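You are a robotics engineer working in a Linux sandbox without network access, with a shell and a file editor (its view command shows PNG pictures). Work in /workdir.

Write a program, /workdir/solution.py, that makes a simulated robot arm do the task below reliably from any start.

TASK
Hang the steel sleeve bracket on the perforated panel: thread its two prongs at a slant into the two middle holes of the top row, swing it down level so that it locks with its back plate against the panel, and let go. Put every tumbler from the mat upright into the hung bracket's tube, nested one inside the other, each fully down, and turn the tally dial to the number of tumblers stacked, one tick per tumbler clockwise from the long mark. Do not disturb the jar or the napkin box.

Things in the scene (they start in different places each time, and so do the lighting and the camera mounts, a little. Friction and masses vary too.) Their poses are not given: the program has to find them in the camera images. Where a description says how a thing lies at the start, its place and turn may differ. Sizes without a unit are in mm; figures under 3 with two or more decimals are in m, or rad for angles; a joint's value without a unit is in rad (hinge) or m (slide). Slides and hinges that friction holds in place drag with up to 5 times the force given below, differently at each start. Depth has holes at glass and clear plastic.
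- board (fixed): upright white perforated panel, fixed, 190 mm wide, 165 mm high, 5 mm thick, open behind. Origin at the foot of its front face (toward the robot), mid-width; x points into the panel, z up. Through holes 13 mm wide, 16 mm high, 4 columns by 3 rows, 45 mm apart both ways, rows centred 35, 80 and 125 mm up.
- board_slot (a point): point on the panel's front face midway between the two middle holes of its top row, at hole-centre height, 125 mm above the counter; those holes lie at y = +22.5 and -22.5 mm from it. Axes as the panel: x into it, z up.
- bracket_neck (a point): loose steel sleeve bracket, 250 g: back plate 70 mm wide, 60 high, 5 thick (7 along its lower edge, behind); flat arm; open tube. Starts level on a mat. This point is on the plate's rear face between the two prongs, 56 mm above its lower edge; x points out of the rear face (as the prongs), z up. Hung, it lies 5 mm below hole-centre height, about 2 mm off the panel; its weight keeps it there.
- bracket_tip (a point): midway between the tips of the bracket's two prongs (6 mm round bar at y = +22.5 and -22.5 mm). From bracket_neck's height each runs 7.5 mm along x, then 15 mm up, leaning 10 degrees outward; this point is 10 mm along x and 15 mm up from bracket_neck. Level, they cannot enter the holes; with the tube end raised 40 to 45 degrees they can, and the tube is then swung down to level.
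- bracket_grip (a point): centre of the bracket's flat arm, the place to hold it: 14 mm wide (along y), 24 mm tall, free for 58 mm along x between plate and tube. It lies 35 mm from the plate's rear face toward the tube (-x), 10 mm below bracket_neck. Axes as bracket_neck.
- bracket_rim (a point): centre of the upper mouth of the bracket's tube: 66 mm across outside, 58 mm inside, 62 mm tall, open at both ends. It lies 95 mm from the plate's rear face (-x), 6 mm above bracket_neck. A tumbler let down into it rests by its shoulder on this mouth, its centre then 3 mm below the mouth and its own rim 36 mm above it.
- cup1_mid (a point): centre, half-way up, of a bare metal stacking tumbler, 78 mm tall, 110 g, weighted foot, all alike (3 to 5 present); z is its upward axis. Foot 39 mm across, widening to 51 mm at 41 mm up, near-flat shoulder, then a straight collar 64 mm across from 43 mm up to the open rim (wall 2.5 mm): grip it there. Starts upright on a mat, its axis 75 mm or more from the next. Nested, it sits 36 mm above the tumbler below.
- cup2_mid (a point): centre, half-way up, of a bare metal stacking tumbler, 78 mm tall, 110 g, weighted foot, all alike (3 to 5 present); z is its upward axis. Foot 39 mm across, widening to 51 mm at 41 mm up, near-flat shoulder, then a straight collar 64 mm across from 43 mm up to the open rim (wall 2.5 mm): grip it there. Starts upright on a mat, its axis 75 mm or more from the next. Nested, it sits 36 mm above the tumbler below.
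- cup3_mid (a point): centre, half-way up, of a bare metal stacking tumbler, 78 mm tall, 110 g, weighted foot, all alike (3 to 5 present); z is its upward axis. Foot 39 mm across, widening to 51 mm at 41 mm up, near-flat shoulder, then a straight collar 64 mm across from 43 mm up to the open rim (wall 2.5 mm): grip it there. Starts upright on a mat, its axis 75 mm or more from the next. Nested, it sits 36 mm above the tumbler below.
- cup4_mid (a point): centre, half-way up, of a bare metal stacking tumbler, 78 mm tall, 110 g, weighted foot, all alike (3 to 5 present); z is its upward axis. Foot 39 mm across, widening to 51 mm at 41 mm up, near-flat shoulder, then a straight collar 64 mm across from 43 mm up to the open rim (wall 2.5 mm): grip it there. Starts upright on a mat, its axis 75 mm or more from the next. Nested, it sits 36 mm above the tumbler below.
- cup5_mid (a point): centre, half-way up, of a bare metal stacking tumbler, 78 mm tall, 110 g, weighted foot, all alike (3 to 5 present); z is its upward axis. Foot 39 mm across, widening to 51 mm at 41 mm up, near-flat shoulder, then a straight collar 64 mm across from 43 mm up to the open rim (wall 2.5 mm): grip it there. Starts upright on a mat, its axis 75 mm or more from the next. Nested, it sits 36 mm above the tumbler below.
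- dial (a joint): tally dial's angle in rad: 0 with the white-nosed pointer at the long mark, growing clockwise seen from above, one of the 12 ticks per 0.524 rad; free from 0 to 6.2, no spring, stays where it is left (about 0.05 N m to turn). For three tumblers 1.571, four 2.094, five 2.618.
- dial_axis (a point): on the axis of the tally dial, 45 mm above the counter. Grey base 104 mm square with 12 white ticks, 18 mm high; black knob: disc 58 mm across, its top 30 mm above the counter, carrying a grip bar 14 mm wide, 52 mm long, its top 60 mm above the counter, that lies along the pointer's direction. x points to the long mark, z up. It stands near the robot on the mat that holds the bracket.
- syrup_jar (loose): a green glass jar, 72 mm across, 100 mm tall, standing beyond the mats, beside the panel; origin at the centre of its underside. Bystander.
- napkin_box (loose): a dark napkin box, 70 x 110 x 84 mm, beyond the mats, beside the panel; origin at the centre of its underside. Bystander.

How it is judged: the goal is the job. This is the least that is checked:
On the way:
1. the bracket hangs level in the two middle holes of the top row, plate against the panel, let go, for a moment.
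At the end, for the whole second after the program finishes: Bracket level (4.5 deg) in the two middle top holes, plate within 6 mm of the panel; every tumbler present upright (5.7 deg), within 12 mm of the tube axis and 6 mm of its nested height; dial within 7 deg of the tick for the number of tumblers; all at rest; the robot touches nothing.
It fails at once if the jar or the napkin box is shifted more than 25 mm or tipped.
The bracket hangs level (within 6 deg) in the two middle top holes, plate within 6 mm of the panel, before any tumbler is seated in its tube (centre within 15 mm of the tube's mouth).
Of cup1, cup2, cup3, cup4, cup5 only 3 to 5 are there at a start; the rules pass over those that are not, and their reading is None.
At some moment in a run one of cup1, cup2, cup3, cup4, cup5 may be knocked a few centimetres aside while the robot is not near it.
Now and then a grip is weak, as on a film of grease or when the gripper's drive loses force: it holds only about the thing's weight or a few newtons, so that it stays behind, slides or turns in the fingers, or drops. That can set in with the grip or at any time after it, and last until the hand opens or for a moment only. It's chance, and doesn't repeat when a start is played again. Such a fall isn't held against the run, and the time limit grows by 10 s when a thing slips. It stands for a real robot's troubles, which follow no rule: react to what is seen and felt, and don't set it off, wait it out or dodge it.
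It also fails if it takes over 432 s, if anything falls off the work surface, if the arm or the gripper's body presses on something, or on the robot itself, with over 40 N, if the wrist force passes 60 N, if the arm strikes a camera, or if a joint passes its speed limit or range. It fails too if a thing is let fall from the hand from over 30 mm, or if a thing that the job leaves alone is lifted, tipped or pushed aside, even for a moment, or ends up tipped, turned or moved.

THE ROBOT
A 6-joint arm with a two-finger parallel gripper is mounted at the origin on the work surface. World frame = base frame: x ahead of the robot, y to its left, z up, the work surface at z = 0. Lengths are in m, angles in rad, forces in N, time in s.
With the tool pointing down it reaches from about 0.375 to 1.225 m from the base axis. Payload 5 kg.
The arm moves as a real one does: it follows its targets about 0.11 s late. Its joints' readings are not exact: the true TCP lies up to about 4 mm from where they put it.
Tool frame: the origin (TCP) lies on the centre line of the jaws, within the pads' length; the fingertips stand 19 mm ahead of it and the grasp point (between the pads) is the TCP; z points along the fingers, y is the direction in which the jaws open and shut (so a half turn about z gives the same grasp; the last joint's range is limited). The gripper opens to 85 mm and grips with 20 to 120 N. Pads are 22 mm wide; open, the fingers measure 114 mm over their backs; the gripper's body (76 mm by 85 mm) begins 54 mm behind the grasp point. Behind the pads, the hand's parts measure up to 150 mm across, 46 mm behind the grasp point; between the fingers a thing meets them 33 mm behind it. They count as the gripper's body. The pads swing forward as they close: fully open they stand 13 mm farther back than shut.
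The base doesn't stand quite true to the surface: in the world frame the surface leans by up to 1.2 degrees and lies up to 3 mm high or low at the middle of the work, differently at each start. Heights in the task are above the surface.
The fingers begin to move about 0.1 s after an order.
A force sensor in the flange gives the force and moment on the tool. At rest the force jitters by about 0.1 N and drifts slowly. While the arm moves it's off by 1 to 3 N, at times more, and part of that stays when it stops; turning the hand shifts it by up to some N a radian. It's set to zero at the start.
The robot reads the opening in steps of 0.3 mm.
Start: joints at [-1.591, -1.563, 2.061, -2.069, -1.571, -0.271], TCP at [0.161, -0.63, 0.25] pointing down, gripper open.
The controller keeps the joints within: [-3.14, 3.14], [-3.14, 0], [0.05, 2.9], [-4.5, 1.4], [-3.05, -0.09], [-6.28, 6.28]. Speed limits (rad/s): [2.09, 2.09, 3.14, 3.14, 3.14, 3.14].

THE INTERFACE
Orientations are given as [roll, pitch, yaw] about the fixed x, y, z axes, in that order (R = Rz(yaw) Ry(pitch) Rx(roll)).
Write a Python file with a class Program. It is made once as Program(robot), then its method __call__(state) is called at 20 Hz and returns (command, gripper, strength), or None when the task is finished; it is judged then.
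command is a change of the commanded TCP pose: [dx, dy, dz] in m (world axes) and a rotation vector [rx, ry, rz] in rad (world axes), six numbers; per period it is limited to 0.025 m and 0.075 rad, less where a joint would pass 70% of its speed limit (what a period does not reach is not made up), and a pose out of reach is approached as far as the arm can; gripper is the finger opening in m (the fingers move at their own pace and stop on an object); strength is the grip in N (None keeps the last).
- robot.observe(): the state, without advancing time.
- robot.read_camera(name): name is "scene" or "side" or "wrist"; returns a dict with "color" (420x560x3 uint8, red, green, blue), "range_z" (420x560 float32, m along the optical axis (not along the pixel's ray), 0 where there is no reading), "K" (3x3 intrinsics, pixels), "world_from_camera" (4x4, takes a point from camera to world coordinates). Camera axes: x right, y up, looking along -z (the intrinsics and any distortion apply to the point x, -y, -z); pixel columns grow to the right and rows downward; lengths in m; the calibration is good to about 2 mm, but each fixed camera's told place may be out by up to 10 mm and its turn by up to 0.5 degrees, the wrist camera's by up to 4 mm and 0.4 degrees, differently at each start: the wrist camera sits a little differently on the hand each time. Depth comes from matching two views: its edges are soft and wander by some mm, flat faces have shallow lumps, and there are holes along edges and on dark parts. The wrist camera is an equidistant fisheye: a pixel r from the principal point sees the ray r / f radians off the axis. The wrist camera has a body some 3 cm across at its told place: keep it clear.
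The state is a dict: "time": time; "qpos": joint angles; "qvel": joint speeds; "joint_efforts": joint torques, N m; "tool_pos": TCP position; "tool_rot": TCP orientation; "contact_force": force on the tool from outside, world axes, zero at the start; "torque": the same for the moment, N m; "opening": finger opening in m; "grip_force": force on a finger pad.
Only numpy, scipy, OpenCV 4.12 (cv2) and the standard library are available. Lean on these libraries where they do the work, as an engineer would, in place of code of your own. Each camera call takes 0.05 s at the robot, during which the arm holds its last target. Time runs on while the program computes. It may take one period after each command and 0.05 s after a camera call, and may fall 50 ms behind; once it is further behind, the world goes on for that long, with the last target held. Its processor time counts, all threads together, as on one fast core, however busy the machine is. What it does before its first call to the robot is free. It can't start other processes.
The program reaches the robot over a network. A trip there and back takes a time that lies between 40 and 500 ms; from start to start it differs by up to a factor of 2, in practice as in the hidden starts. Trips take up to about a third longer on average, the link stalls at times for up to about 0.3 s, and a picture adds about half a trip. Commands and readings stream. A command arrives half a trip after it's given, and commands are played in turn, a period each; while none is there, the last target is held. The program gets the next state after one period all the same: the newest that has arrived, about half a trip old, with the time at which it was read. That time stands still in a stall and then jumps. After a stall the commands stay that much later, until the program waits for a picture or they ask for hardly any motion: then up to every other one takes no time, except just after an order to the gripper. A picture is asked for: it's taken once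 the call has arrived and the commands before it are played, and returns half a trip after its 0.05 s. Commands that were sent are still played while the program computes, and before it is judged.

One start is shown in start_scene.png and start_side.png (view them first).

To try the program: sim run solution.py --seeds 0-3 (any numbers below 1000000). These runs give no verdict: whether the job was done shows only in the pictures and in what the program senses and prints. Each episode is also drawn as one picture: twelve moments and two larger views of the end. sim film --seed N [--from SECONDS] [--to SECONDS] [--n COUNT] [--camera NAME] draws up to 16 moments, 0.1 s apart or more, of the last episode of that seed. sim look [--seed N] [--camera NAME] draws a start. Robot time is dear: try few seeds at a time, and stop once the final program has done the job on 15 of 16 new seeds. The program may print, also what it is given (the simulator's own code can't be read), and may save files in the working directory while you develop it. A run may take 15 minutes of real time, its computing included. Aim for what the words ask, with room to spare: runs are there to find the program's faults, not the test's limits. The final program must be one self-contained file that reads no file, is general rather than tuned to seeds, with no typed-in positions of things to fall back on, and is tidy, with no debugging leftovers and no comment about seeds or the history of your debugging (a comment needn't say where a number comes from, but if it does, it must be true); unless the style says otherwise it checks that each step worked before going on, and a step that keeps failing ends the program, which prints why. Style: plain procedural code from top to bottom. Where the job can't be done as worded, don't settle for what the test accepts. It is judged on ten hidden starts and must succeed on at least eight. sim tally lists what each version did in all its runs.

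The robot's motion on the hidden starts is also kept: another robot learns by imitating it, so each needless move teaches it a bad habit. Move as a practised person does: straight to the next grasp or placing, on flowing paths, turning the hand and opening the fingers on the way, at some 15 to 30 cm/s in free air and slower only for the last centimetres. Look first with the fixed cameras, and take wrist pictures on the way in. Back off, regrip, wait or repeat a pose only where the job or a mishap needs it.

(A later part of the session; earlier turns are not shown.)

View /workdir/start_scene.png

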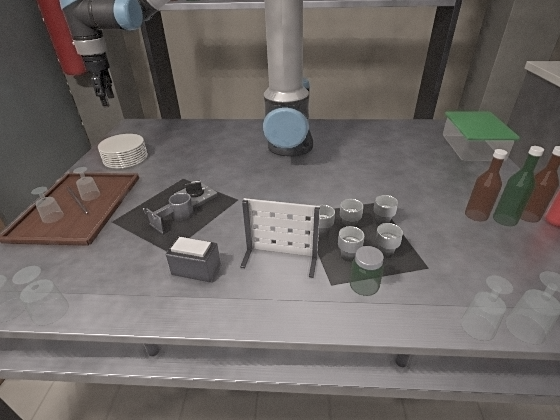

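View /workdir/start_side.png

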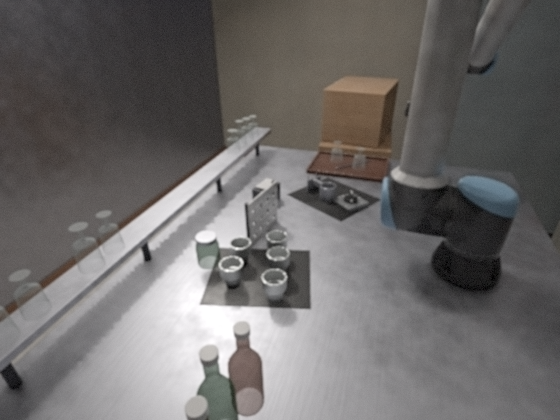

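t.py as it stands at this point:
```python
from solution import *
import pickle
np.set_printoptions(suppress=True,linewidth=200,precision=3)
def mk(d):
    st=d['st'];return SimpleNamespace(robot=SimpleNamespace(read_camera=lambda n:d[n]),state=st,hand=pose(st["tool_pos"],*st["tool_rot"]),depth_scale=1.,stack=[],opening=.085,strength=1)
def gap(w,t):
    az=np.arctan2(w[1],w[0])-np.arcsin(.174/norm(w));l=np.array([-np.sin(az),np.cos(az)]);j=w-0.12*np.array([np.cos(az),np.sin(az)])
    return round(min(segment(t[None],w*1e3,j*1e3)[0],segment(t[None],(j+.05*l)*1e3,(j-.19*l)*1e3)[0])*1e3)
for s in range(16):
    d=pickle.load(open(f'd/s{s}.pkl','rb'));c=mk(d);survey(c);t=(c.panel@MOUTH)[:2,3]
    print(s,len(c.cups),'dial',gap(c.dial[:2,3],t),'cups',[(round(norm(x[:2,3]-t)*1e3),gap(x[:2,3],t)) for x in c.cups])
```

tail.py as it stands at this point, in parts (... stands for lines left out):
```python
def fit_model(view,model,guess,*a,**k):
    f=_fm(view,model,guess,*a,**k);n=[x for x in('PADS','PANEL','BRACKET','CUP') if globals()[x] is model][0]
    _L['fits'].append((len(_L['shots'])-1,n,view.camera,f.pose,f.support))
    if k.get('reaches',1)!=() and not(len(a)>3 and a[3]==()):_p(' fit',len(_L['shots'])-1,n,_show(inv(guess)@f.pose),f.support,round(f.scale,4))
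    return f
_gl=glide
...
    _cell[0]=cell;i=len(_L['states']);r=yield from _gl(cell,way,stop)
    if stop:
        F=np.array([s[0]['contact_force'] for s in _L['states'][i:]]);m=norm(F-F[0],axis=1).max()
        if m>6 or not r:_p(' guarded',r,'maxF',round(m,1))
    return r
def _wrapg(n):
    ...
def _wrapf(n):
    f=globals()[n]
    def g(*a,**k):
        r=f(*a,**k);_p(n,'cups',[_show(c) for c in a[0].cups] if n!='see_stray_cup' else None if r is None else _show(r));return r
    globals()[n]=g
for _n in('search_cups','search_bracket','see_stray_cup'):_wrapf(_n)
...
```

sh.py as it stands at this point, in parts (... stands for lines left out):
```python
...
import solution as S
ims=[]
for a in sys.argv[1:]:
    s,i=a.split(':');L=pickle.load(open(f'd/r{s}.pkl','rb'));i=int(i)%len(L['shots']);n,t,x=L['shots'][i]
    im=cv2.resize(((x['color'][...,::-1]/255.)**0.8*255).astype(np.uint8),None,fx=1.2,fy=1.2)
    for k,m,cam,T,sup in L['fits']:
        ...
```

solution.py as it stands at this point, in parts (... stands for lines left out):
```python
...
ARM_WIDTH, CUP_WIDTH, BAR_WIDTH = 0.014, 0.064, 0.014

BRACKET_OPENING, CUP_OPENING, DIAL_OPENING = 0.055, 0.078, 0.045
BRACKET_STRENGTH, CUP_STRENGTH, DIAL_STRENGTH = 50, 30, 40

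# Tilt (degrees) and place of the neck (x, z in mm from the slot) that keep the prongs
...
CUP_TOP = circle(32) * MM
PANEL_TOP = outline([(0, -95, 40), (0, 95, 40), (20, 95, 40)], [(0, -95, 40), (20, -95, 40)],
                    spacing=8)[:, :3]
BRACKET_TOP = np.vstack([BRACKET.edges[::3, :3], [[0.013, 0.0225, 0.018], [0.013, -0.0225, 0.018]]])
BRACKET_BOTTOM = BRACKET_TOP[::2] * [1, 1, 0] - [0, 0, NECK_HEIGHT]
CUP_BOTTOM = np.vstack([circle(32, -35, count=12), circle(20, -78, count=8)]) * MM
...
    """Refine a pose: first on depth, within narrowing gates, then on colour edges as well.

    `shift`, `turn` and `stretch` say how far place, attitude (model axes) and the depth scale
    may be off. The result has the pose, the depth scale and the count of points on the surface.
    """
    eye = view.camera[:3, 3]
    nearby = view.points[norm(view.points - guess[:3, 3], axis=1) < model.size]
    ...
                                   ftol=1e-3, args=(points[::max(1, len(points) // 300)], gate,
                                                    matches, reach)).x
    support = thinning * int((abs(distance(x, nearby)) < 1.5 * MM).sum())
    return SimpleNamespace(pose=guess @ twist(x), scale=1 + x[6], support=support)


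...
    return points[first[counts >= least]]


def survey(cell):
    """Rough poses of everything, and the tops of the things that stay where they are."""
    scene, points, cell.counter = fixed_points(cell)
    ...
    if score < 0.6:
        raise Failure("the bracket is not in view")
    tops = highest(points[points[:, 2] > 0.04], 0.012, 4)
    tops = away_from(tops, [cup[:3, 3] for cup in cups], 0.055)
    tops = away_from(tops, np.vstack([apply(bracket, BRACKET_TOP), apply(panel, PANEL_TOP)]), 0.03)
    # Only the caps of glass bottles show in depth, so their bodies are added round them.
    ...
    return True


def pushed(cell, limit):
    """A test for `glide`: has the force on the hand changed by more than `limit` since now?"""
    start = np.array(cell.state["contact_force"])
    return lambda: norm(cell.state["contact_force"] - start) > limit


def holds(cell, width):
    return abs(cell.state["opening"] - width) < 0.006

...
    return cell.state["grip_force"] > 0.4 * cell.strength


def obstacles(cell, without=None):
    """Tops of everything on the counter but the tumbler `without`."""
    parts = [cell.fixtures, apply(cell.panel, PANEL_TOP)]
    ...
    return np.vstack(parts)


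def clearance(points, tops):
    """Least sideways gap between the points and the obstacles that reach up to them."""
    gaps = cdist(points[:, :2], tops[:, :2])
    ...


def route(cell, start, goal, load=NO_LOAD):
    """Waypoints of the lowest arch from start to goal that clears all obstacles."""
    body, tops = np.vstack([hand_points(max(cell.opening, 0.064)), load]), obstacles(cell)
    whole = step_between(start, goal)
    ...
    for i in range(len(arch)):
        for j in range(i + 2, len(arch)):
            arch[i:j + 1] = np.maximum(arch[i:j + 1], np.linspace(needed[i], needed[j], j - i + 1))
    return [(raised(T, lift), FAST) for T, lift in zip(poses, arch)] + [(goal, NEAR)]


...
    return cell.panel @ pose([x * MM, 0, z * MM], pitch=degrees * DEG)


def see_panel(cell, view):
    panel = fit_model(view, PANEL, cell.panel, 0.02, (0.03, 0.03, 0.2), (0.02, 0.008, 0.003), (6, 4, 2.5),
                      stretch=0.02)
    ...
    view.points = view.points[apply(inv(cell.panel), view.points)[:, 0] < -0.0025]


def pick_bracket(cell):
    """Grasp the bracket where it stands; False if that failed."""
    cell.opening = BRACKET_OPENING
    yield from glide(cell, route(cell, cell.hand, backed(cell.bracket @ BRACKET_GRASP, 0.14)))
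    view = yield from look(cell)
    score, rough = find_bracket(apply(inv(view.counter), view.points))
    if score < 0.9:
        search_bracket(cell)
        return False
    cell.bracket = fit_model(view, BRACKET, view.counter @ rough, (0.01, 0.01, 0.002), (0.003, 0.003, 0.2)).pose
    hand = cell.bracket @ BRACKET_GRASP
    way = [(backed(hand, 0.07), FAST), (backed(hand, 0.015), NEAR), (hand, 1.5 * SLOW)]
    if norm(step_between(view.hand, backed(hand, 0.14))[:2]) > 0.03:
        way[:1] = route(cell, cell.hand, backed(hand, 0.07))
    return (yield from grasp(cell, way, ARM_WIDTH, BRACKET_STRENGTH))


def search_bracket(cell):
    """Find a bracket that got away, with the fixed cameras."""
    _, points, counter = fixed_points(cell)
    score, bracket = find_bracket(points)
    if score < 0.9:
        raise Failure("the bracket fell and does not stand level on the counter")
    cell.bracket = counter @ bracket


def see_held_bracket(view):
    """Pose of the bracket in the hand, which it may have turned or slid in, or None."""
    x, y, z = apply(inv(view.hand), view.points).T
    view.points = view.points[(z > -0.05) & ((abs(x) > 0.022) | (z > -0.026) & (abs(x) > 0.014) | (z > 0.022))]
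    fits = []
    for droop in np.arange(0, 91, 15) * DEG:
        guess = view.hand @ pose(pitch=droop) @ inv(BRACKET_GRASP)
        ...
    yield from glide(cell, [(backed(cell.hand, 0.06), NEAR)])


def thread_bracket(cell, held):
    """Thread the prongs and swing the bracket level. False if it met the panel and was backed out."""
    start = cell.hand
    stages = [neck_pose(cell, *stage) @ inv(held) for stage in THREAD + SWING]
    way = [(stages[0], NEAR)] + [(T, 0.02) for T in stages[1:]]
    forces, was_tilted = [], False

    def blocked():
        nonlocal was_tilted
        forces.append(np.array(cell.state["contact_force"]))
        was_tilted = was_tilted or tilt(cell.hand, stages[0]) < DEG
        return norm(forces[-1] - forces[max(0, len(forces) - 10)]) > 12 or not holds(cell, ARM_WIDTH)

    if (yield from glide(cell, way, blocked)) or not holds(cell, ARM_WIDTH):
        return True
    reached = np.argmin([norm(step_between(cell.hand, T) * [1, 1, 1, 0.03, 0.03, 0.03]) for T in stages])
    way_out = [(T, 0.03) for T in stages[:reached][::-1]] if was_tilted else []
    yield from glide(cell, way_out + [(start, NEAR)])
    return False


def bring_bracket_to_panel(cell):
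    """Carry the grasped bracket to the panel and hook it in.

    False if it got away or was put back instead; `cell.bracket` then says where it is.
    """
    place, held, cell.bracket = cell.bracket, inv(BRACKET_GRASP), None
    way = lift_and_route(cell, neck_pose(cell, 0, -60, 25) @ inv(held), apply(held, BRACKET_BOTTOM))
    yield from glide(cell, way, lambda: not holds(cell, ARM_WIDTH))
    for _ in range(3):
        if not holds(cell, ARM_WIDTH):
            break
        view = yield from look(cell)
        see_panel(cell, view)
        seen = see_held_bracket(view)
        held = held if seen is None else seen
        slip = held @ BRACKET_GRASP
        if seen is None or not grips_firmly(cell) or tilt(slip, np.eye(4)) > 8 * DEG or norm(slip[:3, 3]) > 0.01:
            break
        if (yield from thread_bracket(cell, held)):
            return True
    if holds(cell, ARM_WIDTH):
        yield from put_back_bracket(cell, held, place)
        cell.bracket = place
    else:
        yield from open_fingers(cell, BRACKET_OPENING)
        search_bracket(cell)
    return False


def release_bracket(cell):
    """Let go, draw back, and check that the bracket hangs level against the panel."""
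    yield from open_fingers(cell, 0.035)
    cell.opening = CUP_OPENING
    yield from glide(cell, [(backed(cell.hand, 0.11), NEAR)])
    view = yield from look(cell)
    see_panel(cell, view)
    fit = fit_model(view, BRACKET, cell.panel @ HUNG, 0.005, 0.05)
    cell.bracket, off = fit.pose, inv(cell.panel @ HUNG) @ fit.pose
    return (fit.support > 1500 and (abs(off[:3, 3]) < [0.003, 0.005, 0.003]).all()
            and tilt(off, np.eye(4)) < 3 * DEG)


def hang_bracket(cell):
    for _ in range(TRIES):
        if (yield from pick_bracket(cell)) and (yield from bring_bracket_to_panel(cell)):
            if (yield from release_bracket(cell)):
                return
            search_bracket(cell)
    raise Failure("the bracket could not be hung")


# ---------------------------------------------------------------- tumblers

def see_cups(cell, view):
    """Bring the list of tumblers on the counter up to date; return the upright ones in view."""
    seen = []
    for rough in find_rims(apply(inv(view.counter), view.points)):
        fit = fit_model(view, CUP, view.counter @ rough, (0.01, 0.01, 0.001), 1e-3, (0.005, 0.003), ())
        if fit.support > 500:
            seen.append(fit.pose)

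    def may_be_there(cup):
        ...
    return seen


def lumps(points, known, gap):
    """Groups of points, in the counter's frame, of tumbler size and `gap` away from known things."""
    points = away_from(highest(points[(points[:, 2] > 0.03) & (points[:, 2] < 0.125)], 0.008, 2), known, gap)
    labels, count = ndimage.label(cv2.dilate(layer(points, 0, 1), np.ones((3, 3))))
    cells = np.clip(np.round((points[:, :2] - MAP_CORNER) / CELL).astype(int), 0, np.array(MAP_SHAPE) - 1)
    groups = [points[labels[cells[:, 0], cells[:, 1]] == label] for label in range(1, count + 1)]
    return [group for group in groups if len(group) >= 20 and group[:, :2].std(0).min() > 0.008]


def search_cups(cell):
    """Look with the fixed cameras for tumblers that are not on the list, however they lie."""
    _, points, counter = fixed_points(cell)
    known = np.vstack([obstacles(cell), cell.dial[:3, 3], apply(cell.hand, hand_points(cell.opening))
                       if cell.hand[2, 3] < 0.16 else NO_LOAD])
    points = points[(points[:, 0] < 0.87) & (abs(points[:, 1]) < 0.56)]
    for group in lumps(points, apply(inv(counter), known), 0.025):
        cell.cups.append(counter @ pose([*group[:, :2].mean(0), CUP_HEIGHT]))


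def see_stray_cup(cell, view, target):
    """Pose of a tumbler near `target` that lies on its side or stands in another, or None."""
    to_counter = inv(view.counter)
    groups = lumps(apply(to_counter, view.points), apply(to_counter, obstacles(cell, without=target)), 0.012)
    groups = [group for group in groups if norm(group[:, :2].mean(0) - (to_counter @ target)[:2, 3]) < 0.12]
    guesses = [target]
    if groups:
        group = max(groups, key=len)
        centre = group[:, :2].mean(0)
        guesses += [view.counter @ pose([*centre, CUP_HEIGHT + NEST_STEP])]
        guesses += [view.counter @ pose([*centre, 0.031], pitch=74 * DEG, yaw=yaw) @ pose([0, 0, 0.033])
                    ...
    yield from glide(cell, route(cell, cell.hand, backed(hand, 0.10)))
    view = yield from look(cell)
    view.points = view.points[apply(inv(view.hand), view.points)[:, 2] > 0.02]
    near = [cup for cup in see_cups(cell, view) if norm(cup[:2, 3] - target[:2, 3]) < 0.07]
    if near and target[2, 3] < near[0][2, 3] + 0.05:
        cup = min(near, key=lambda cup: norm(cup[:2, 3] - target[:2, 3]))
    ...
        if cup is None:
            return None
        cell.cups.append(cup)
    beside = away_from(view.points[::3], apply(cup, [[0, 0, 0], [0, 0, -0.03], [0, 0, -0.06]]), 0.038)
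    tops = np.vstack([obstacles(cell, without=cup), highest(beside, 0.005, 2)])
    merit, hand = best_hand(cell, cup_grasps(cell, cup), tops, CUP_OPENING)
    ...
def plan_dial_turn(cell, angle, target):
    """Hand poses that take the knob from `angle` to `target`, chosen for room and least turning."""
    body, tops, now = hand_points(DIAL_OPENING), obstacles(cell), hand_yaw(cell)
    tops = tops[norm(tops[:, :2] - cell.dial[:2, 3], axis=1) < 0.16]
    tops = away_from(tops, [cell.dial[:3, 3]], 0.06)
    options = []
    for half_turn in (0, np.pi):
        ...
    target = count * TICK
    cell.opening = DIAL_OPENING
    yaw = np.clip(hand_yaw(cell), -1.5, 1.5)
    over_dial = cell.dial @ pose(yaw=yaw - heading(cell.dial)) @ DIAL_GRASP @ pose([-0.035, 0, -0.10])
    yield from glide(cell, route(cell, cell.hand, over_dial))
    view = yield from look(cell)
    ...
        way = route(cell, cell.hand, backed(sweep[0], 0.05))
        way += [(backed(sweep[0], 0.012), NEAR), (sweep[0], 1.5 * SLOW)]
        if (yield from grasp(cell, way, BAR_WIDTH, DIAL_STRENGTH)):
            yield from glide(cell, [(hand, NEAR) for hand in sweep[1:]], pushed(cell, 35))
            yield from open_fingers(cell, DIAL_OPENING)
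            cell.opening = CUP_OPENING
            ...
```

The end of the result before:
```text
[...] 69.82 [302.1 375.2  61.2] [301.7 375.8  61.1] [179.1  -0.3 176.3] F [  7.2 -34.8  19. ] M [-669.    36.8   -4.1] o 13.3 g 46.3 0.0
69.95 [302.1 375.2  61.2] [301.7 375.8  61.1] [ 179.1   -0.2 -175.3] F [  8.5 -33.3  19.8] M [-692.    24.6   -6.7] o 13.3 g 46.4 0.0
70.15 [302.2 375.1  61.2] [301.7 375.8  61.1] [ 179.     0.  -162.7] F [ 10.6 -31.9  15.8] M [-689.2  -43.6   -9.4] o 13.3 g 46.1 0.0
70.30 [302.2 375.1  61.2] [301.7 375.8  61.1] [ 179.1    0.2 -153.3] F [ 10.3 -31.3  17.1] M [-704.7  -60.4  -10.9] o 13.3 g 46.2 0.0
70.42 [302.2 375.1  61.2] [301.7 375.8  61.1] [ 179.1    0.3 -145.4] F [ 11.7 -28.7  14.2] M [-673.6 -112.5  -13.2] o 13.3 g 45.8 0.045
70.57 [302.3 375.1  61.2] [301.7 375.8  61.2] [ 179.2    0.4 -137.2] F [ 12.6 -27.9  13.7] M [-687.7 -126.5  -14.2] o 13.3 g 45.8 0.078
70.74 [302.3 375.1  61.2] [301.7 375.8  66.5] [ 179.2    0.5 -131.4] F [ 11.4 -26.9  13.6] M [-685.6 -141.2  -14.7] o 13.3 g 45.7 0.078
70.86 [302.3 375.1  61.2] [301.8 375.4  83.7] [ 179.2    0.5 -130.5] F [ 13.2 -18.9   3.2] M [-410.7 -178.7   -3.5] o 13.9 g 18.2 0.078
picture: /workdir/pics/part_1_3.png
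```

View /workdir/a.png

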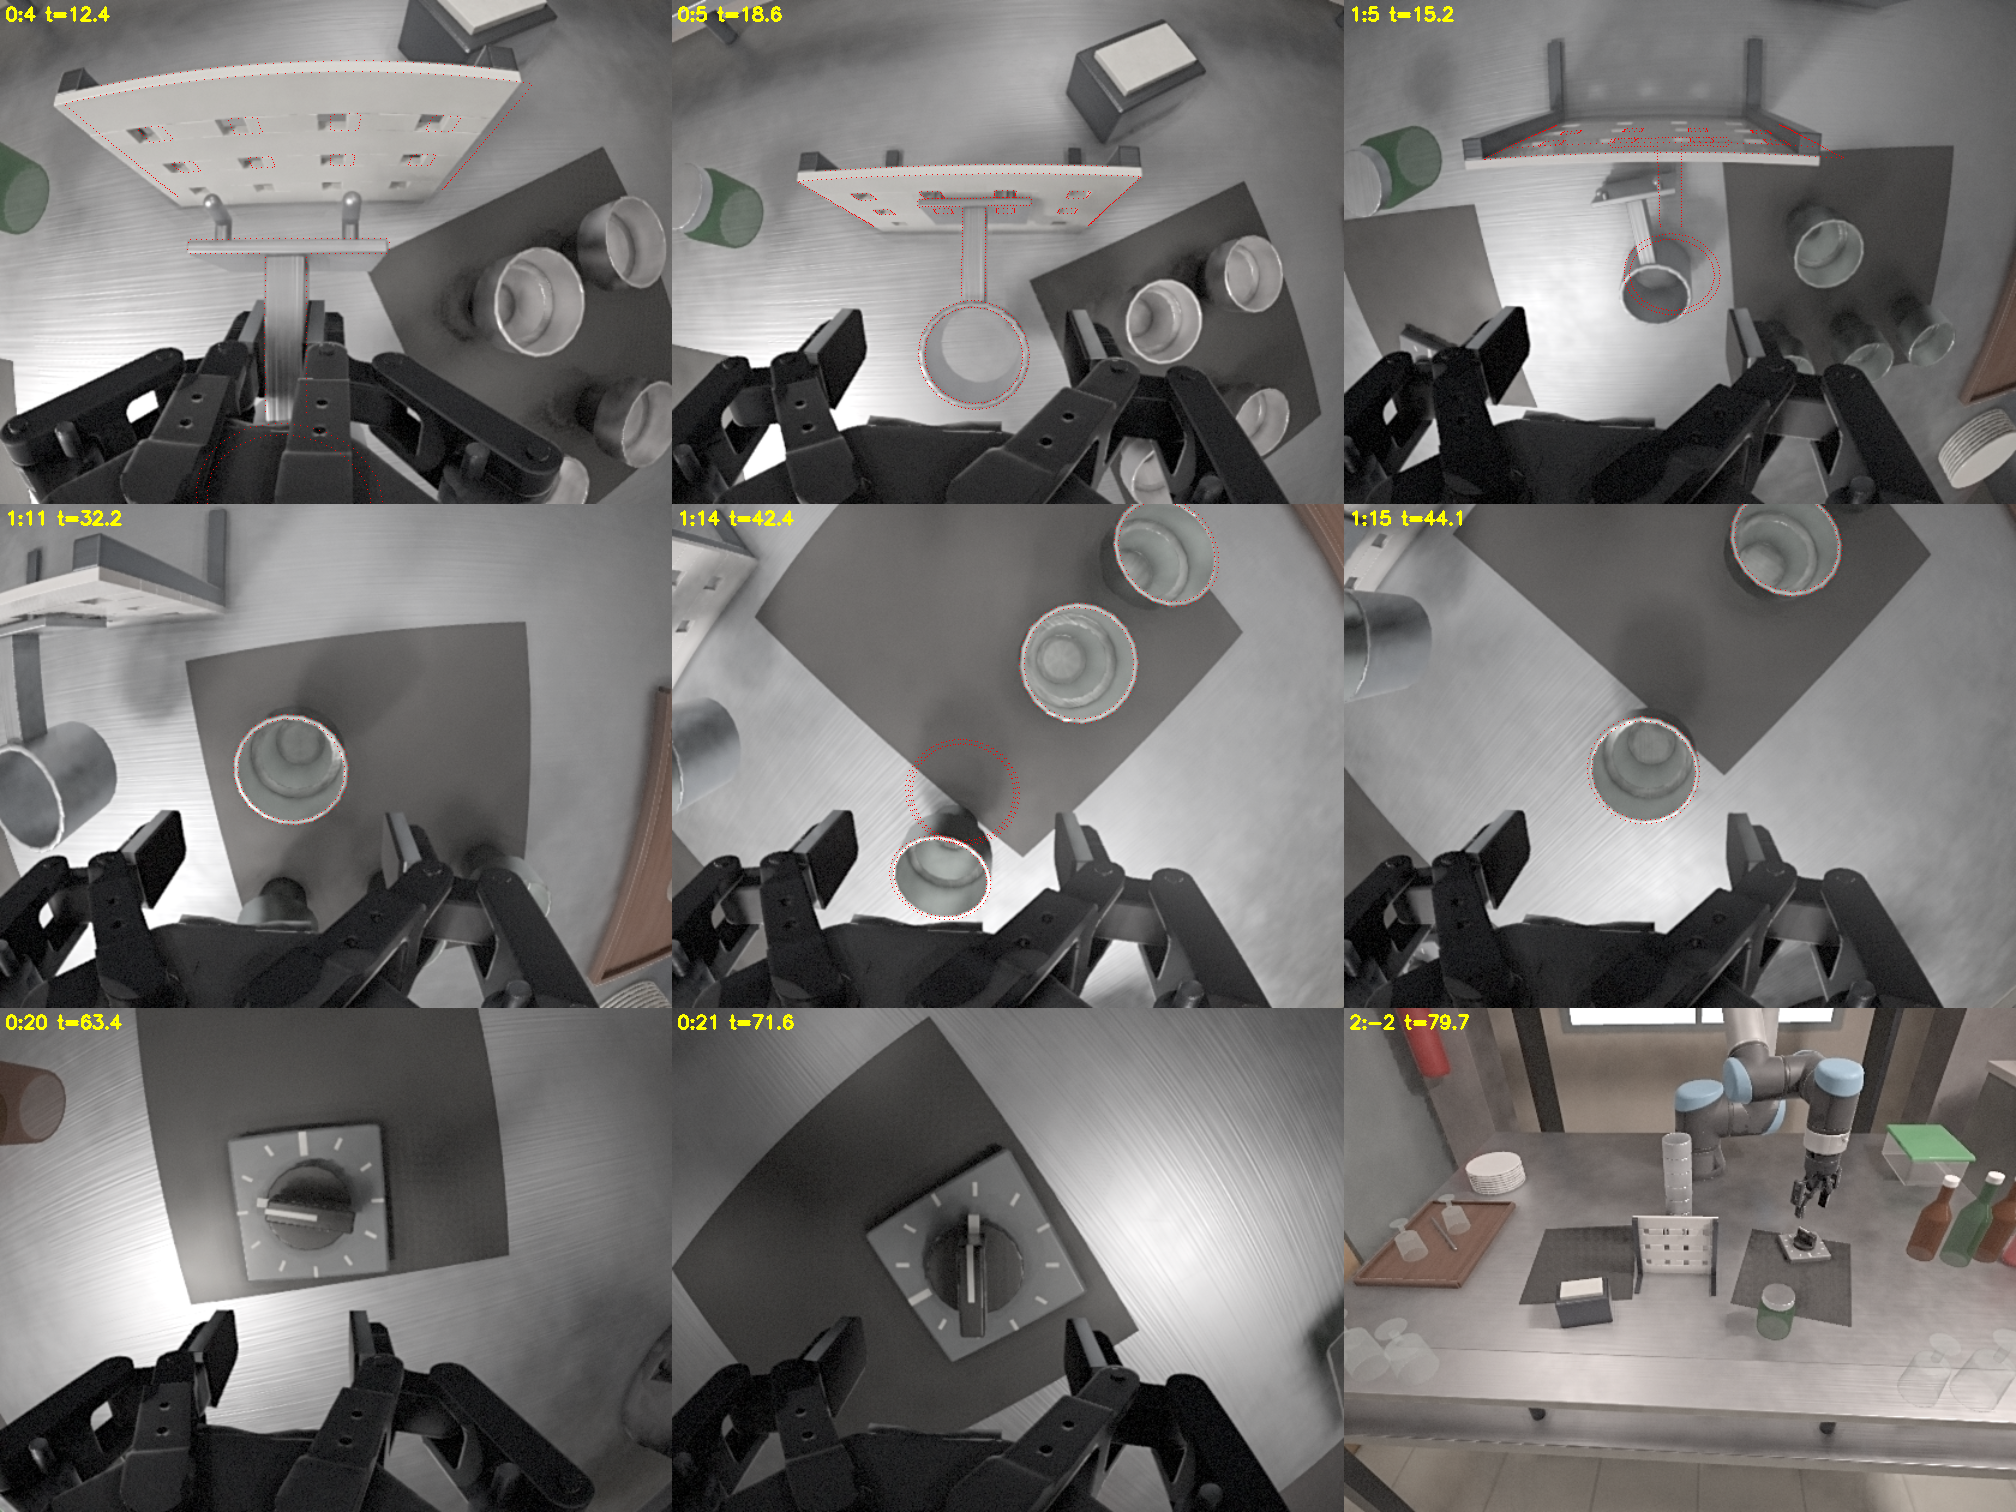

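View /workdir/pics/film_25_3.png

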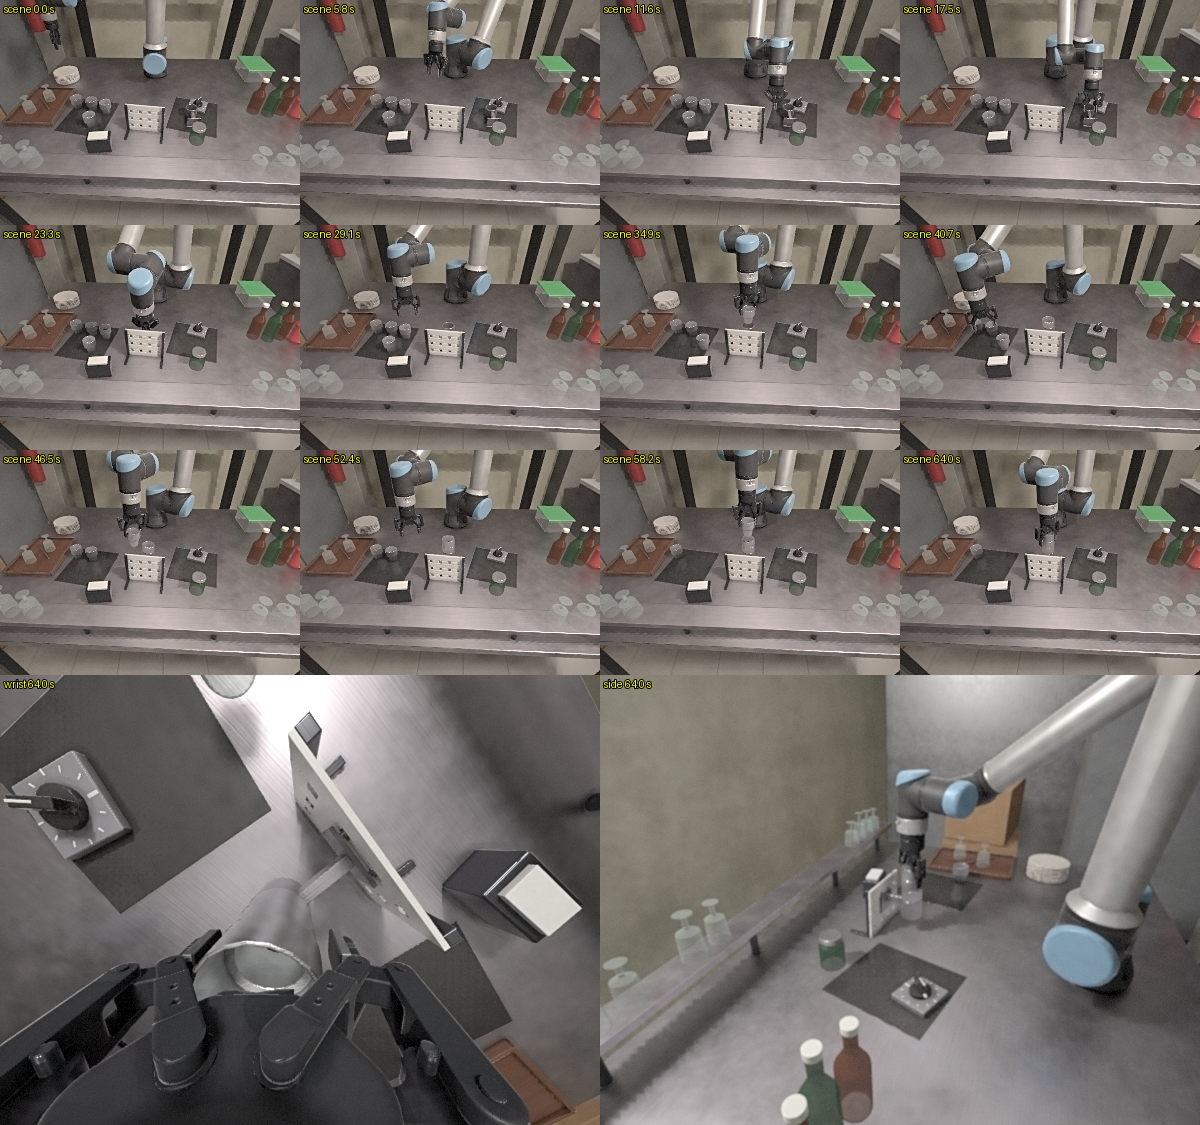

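```bash
cd /workdir; cat > ed.py <<'E'
s=open('solution.py').read()
def sub(a,b,new):
    global s
    i=s.index(a);j=s.index(b,i);s=s[:i]+new+s[j:]
def rep(a,b):
    global s
    assert a in s,a
    s=s.replace(a,b)
def save():open('solution.py','w').write(s)
E
python3 - <<'E'
from ed import *
rep('''    return SimpleNamespace(pose=guess @ twist(x), scale=1 + x[6], support=support)''',
'''    spots, found, across, _ = match_edges(view, guess @ twist(x), model.edges, 2.5)
    off = ((project(view, apply(guess @ twist(x), spots))[0] - found) * across).sum(1)
    return SimpleNamespace(pose=guess @ twist(x), scale=1 + x[6], support=support,
                           edge_share=(abs(off) < 1).sum() / len(model.edges))''')
rep('''may be off. The result has the pose, the depth scale and the count of points on the surface.
''','''may be off. The result has the pose, the depth scale, the count of points on the surface
    and the share of the model's edges that were found in their place.
''')
sub('def see_panel(','def pick_bracket(','''def drop_panel_points(cell, view):
    x, y, _ = apply(inv(cell.panel), view.points).T
    view.points = view.points[(x < -0.004) | (x > 0.03) | (abs(y) > 0.1)]


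def see_panel(cell, view):
    """Refine the panel's pose, and with it the depth scale. False if the picture does not match."""
    face = fit_model(view, PANEL, cell.panel, 0.02, (0.01, 0.01, 0.2), (0.025, 0.008, 0.003), ()).pose
    x, y, z = apply(inv(face), view.points).T
    on_face = (abs(x) < 0.003) & (abs(y) < 0.13) & (abs(z) < 0.04)
    if on_face.sum() < 1000:
        return False
    centred = face @ pose([0, np.percentile(y[on_face], [0.5, 99.5]).mean(), 0])
    panel = fit_model(view, PANEL, centred, 0.01, 0.03, (0.003,), (8, 5, 2.5), stretch=0.02)
    if panel.edge_share < 0.45:
        return False
    cell.panel = panel.pose
    cell.depth_scale *= panel.scale
    eye = view.camera[:3, 3]
    view.points = eye + (view.points - eye) * panel.scale
    return True


def see_loose_bracket(cell, view):
    """Pose of the bracket on the counter, level or as it fell, or None."""
    points = apply(inv(view.counter), view.points)
    score, level = find_bracket(points)
    fit = fit_model(view, BRACKET, view.counter @ level, (0.01, 0.01, 0.002), (0.003, 0.003, 0.2))
    if score > 1.0 and fit.edge_share > 0.4:
        return fit.pose
    drop_panel_points(cell, view)
    points = apply(inv(view.counter), view.points[apply(inv(view.hand), view.points)[:, 2] > 0.02])
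    groups = lumps(points, apply(inv(view.counter), obstacles(cell, without=cell.bracket)), 0.012)
    guesses = [level]
    if groups:
        group = min(groups, key=lambda group: norm(group[:, :2].mean(0) - cell.bracket[:2, 3]))[:, :2]
        axis = np.linalg.svd(group - group.mean(0), full_matrices=False)[2][0]
        ends = np.percentile((group - group.mean(0)) @ axis, [1, 99])
        centre = group.mean(0) + axis * ends.mean()
        guesses += [pose([*centre, 0.036], roll=roll, yaw=np.arctan2(axis[1], axis[0]) + yaw)
                    @ pose([0.06, 0, 0.022]) for yaw in (0, np.pi) for roll in np.arange(4) * np.pi / 2]
    fit = max((fit_model(view, BRACKET, view.counter @ guess, 0.02, 0.3, (0.025, 0.012, 0.006, 0.003))
               for guess in guesses), key=lambda fit: fit.support)
    return fit.pose if fit.support > 1500 else None


''')
sub('def pick_bracket(','def see_held_bracket(','''def pick_bracket(cell):
    """Grasp the bracket where it stands; False if that failed."""
    cell.opening = BRACKET_OPENING
    yield from glide(cell, route(cell, cell.hand, backed(cell.bracket @ BRACKET_GRASP, 0.14)))
    bracket = see_loose_bracket(cell, (yield from look(cell)))
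    if bracket is None:
        search_bracket(cell, cell.bracket[:3, 3])
        return False
    cell.bracket, hand = bracket, bracket @ BRACKET_GRASP
    if tilt(bracket, cell.counter) > 45 * DEG:
        raise Failure("the bracket fell over")
    room = clearance(apply(hand, hand_points(BRACKET_OPENING)), obstacles(cell, without=bracket))
    if room < 0.002 or not reachable(hand):
        raise Failure("the bracket stands where the hand cannot get at it")
    way = route(cell, cell.hand, backed(hand, 0.08)) + [(backed(hand, 0.015), NEAR), (hand, 1.5 * SLOW)]
    return (yield from grasp(cell, way, ARM_WIDTH, BRACKET_STRENGTH))


def search_bracket(cell, last_place):
    """Guess, with the fixed cameras, where a bracket that got away near `last_place` has landed."""
    cell.bracket = None
    points, groups, counter = search_counter(cell)
    score, bracket = find_bracket(points)
    if score < 1.0:
        centre = min((group[:, :2].mean(0) for group in groups), default=last_place[:2],
                     key=lambda centre: norm(centre - last_place[:2]))
        bracket = pose([*centre, NECK_HEIGHT], yaw=heading(cell.hand)) @ pose([0.04, 0, 0])
    cell.bracket = counter @ bracket


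''')
sub('def thread_bracket(','# ---------------------------------------------------------------- tumblers','''def thread_bracket(cell, held):
    """Thread the prongs and swing the bracket level. False if it met the panel and was backed out."""
    start, blocked = cell.hand, pushed(cell, 14)
    stages = [neck_pose(cell, *stage) @ inv(held) for stage in THREAD + SWING]
    way = [(stages[0], NEAR)] + [(T, 0.02) for T in stages[1:]]
    trail = [start]

    def stop():
        trail.append(cell.hand)
        return blocked() or not holds(cell, ARM_WIDTH)

    if (yield from glide(cell, way, stop)) or not holds(cell, ARM_WIDTH):
        return True
    if tilt(cell.hand, stages[-1]) < 12 * DEG and norm(cell.hand[:3, 3] - stages[-1][:3, 3]) < 0.015:
        return True
    way_out = [(T, max(0.02, norm(T[:3, 3] - after[:3, 3]) / PERIOD)) for T, after in zip(trail, trail[1:])]
    yield from glide(cell, way_out[::-1])
    return False


def bring_bracket_to_panel(cell, stand):
    """Carry the grasped bracket to the panel and hook it in.

    False if it got away or was put back at `stand` instead; `cell.bracket` then says where it is.
    """
    held, cell.bracket = inv(BRACKET_GRASP), None
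    way = lift_and_route(cell, neck_pose(cell, 0, -60, 25) @ inv(held), apply(held, BRACKET_BOTTOM))
    yield from glide(cell, way, lambda: not holds(cell, ARM_WIDTH))
    for _ in range(3):
        if not holds(cell, ARM_WIDTH):
            break
        view = yield from look(cell)
        if not see_panel(cell, view):
            yield from glide(cell, [(cell.hand @ pose([-0.01, 0, -0.005]), NEAR)])
            continue
        drop_panel_points(cell, view)
        seen = see_held_bracket(view)
        yield from hold(cell, 1)
        held = held if seen is None else seen
        slip = held @ BRACKET_GRASP
        if seen is None or not grips_firmly(cell) or tilt(slip, np.eye(4)) > 8 * DEG or norm(slip[:3, 3]) > 0.01:
            break
        if (yield from thread_bracket(cell, held)):
            return True
    if holds(cell, ARM_WIDTH):
        yield from put_back_bracket(cell, held, stand)
        cell.bracket = stand
    else:
        last_place = cell.state["tool_pos"]
        yield from open_fingers(cell, BRACKET_OPENING)
        search_bracket(cell, last_place)
    return False


def release_bracket(cell):
    """Let go, draw back, and check that the bracket hangs level against the panel."""
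    hung = cell.panel @ HUNG
    yield from open_fingers(cell, CUP_OPENING)
    yield from glide(cell, [(backed(cell.hand, 0.04), NEAR), (backed(hung @ BRACKET_GRASP, 0.11), FAST)])
    view = yield from look(cell)
    drop_panel_points(cell, view)
    fit = fit_model(view, BRACKET, hung, 0.005, 0.05)
    cell.bracket, off = fit.pose, inv(hung) @ fit.pose
    return (fit.support > 1500 and (abs(off[:3, 3]) < [0.004, 0.006, 0.004]).all()
            and tilt(off, np.eye(4)) < 3 * DEG)


def hang_bracket(cell):
    stand = None
    for _ in range(TRIES):
        if not (yield from pick_bracket(cell)):
            continue
        stand = cell.bracket if stand is None else stand
        if (yield from bring_bracket_to_panel(cell, stand)):
            if (yield from release_bracket(cell)):
                return
            search_bracket(cell, cell.hand[:3, 3])
    raise Failure("the bracket could not be hung")


''')
sub('def lumps(','def see_stray_cup(','''def search_cups(cell):
    """Look with the fixed cameras for tumblers that are not on the list, however they lie."""
    _, groups, counter = search_counter(cell)
    cell.cups += [counter @ pose([*group[:, :2].mean(0), CUP_HEIGHT]) for group in groups]


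''')
rep('''def survey(cell):''','''def lumps(points, known, gap):
    """Groups of points, in the counter's frame, large enough for a thing and `gap` from known ones."""
    points = away_from(highest(points[(points[:, 2] > 0.03) & (points[:, 2] < 0.125)], 0.008, 2), known, gap)
    labels, count = ndimage.label(cv2.dilate(layer(points, 0, 1), np.ones((3, 3))))
    cells = np.clip(np.round((points[:, :2] - MAP_CORNER) / CELL).astype(int), 0, np.array(MAP_SHAPE) - 1)
    groups = [points[labels[cells[:, 0], cells[:, 1]] == label] for label in range(1, count + 1)]
    return [group for group in groups if len(group) >= 20 and group[:, :2].std(0).min() > 0.008]


def obstacles(cell, without=None):
    """Tops of everything on the counter but the tumbler or bracket `without`."""
    parts = [cell.fixtures, apply(cell.panel, PANEL_TOP), apply(cell.dial, DIAL_TOP)]
    parts += [apply(cup, CUP_TOP) for cup in cell.cups + cell.stack if cup is not without]
    if cell.bracket is not None and cell.bracket is not without:
        parts.append(apply(cell.bracket, BRACKET_TOP))
    return np.vstack(parts)


def search_counter(cell):
    """The fixed cameras' points, their lumps that no known thing explains, and their frame."""
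    _, points, counter = fixed_points(cell)
    points = points[(points[:, 0] < 0.87) & (abs(points[:, 1]) < 0.56)]
    hand = apply(cell.hand, hand_points(cell.opening))
    known = np.vstack([obstacles(cell), hand[hand[:, 2] < 0.14]])
    return points, lumps(points, apply(inv(counter), known), 0.025), counter


def survey(cell):''')
import ed
i=ed.s.rindex('def obstacles(');j=ed.s.index('def clearance(');ed.s=ed.s[:i]+ed.s[j:]
rep("BRACKET_TOP = np","DIAL_TOP = np.vstack([circle(26, 60, count=16) * MM, [0, 0, 0.06]])\nBRACKET_TOP = np")
rep("[cup[:3, 3] for cup in cups], 0.055)","[thing[:3, 3] for thing in cups + [dial]], 0.055)")
sub('def pushed(','def holds(','''def pushed(cell, limit, periods=10):
    """A test for `glide`: has the force on the hand changed by `limit` within the last periods?

    The window keeps out the slow shift of the sensor's zero as the hand turns.
    """
    forces = []

    def test():
        forces.append(np.array(cell.state["contact_force"]))
        return norm(forces[-1] - np.array(forces[-periods:]), axis=1).max() > limit

    return test


''')
rep('"""Waypoints of the lowest arch from start to goal that clears all obstacles."""',
    '"""Waypoints of the lowest arch that clears all obstacles; it ends above a goal that is too tight."""')
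rep("    return [(raised(T, lift), FAST) for T, lift in zip(poses, arch)] + [(goal, NEAR)]",
"""    way = [(raised(T, lift), FAST) for T, lift in zip(poses, arch)]
    if clearance(np.vstack([apply(goal, body), arm_points(goal)]), tops) > 0.003:
        way.append((goal, NEAR))
    return way""")
rep('''    seen = []
    for rough in find_rims(apply(inv(view.counter), view.points)):
''','''    seen, loose = [], away_from(view.points, [(cell.bracket @ MOUTH)[:3, 3]], 0.04)
    for rough in find_rims(apply(inv(view.counter), loose)):
''')
rep("norm(cup[:2, 3] - target[:2, 3]) < 0.07]","norm(cup[:2, 3] - target[:2, 3]) < 0.07]")
sub("    near = [cup for cup in see_cups","    beside = away_from",'''    upright = sorted(see_cups(cell, view), key=lambda cup: norm(cup[:3, 3] - target[:3, 3]))
    if upright and norm(upright[0][:3, 3] - target[:3, 3]) < 0.045:
        cup = upright[0]
    else:
        cup = see_stray_cup(cell, view, target)
        cell.cups = [other for other in cell.cups if other is not target]
        if cup is not None:
            cell.cups.append(cup)
        elif upright and norm(upright[0][:3, 3] - target[:3, 3]) < 0.1:
            cup = upright[0]
        else:
            return None
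''')
rep("    guesses = [target]\n","    guesses = [target]\n")
rep("DIAL_STRENGTH = 50, 30, 40","DIAL_STRENGTH = 50, 30, 25")
rep("pushed(cell, 35))","pushed(cell, 40, periods=200))")
rep("pose([-0.035, 0, -0.10])","pose([-0.025, 0, -0.075])")
rep('''    tops = tops[norm(tops[:, :2] - cell.dial[:2, 3], axis=1) < 0.16]
''','''    tops = tops[norm(tops[:, :2] - cell.dial[:2, 3], axis=1) < 0.16]
''')
save()
t=open('tail.py').read()
t=t.replace("f.support,round(f.scale,4))","f.support,round(f.edge_share,2),round(f.scale,4))").replace("if k.get('reaches',1)!=() and not(len(a)>3 and a[3]==()):","if not(len(a)>3 and a[3]==()):")
t=t.replace("if m>6 or not r","if m>13 or not r").replace("[_show(c) for c in a[0].cups] if n!='see_stray_cup' else None if r is None else _show(r))","[_show(c) for c in a[0].cups] if n=='search_cups' else _show(a[0].bracket) if n=='search_bracket' else None if r is None else _show(r))")
open('tail.py','w').write(t)
E
cat > t.py <<'E'
from solution import *
import pickle,time
np.set_printoptions(suppress=True,linewidth=200,precision=3)
def show(T):return np.r_[T[:3,3]*1e3,Rotation.from_matrix(T[:3,:3]).as_euler('xyz',degrees=True)].round(1)
def run(g):
    try:
        next(g)
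        while 1:g.send(c.state)
    except StopIteration as e:return e.value
for s in range(3):
    L=pickle.load(open(f'd/r{s}.pkl','rb'));sh=[x for _,_,x in L['shots']];it=iter(sh);st=L['states'][0][0]
    c=SimpleNamespace(robot=SimpleNamespace(read_camera=lambda n:next(it)),state=st,hand=pose(st["tool_pos"],*st["tool_rot"]),depth_scale=1.,stack=[],opening=.085,strength=1)
    survey(c);calibrate_wrist(c);v=run(look(c));print(show(see_loose_bracket(c,v)),fit_model(v,BRACKET,see_loose_bracket(c,v),.001,.001).edge_share)
    P=c.panel
    for dx,dy,a in((0,0,0),(.012,.015,.05),(-.012,-.015,-.05),(.015,-.02,0),(-.015,.02,0)):
        it=iter(sh[4:]);c.depth_scale=1;v=run(look(c));c.panel=P@pose([dx,dy,0],yaw=a);print(see_panel(c,v),show(c.panel),c.depth_scale,fit_model(v,PANEL,c.panel,.001,.001).edge_share)
E
python3 t.py
```

```text
[470.9 317.1  62.1   1.2   0.5   8.8] 0.8031746031746032
True [633.7 -82.1 125.4   1.4   0.4  -4.9] 1.0077444936770235 0.9490084985835694
True [633.7 -82.1 125.3   1.4   0.4  -4.9] 1.0072329099701884 0.943342776203966
True [633.7 -82.2 125.4   1.4   0.4  -4.9] 1.0079474218602225 0.9461756373937678
True [633.7 -82.1 125.3   1.4   0.4  -4.9] 1.007858648738803 0.9461756373937678
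True [633.7 -82.2 125.4   1.4   0.4  -4.9] 1.0070355174147718 0.9461756373937678
[594.2 243.   53.9   0.6   1.4  10. ] 0.9079365079365079
True [707.1 -69.7 121.7   0.5   1.3  -3.4] 1.0009176275728475 0.9291784702549575
True [707.1 -69.7 121.7   0.5   1.3  -3.4] 1.000899820517737 0.9291784702549575
True [707.1 -69.7 121.7   0.5   1.3  -3.4] 1.0009042919561857 0.9291784702549575
True [707.1 -69.7 121.7   0.5   1.3  -3.4] 1.0009852047959593 0.9291784702549575
True [707.1 -69.7 121.7   0.5   1.3  -3.4] 1.0009515064218106 0.9320113314447592
[613.4 214.   56.7   1.1   0.2   2.4] 0.8380952380952381
True [553.  -30.6 123.5   1.3  -0.    0.1] 0.9961559503854773 0.9546742209631728
True [553.  -30.6 123.5   1.3  -0.    0.1] 0.9961378611013102 0.9546742209631728
True [553.  -30.6 123.5   1.3  -0.    0.1] 0.9961428969740941 0.9575070821529745
True [553.  -30.6 123.5   1.3  -0.    0.1] 0.9961681996424213 0.9546742209631728
True [553.  -30.6 123.5   1.2  -0.    0.1] 0.9961575335736944 0.9461756373937678
```

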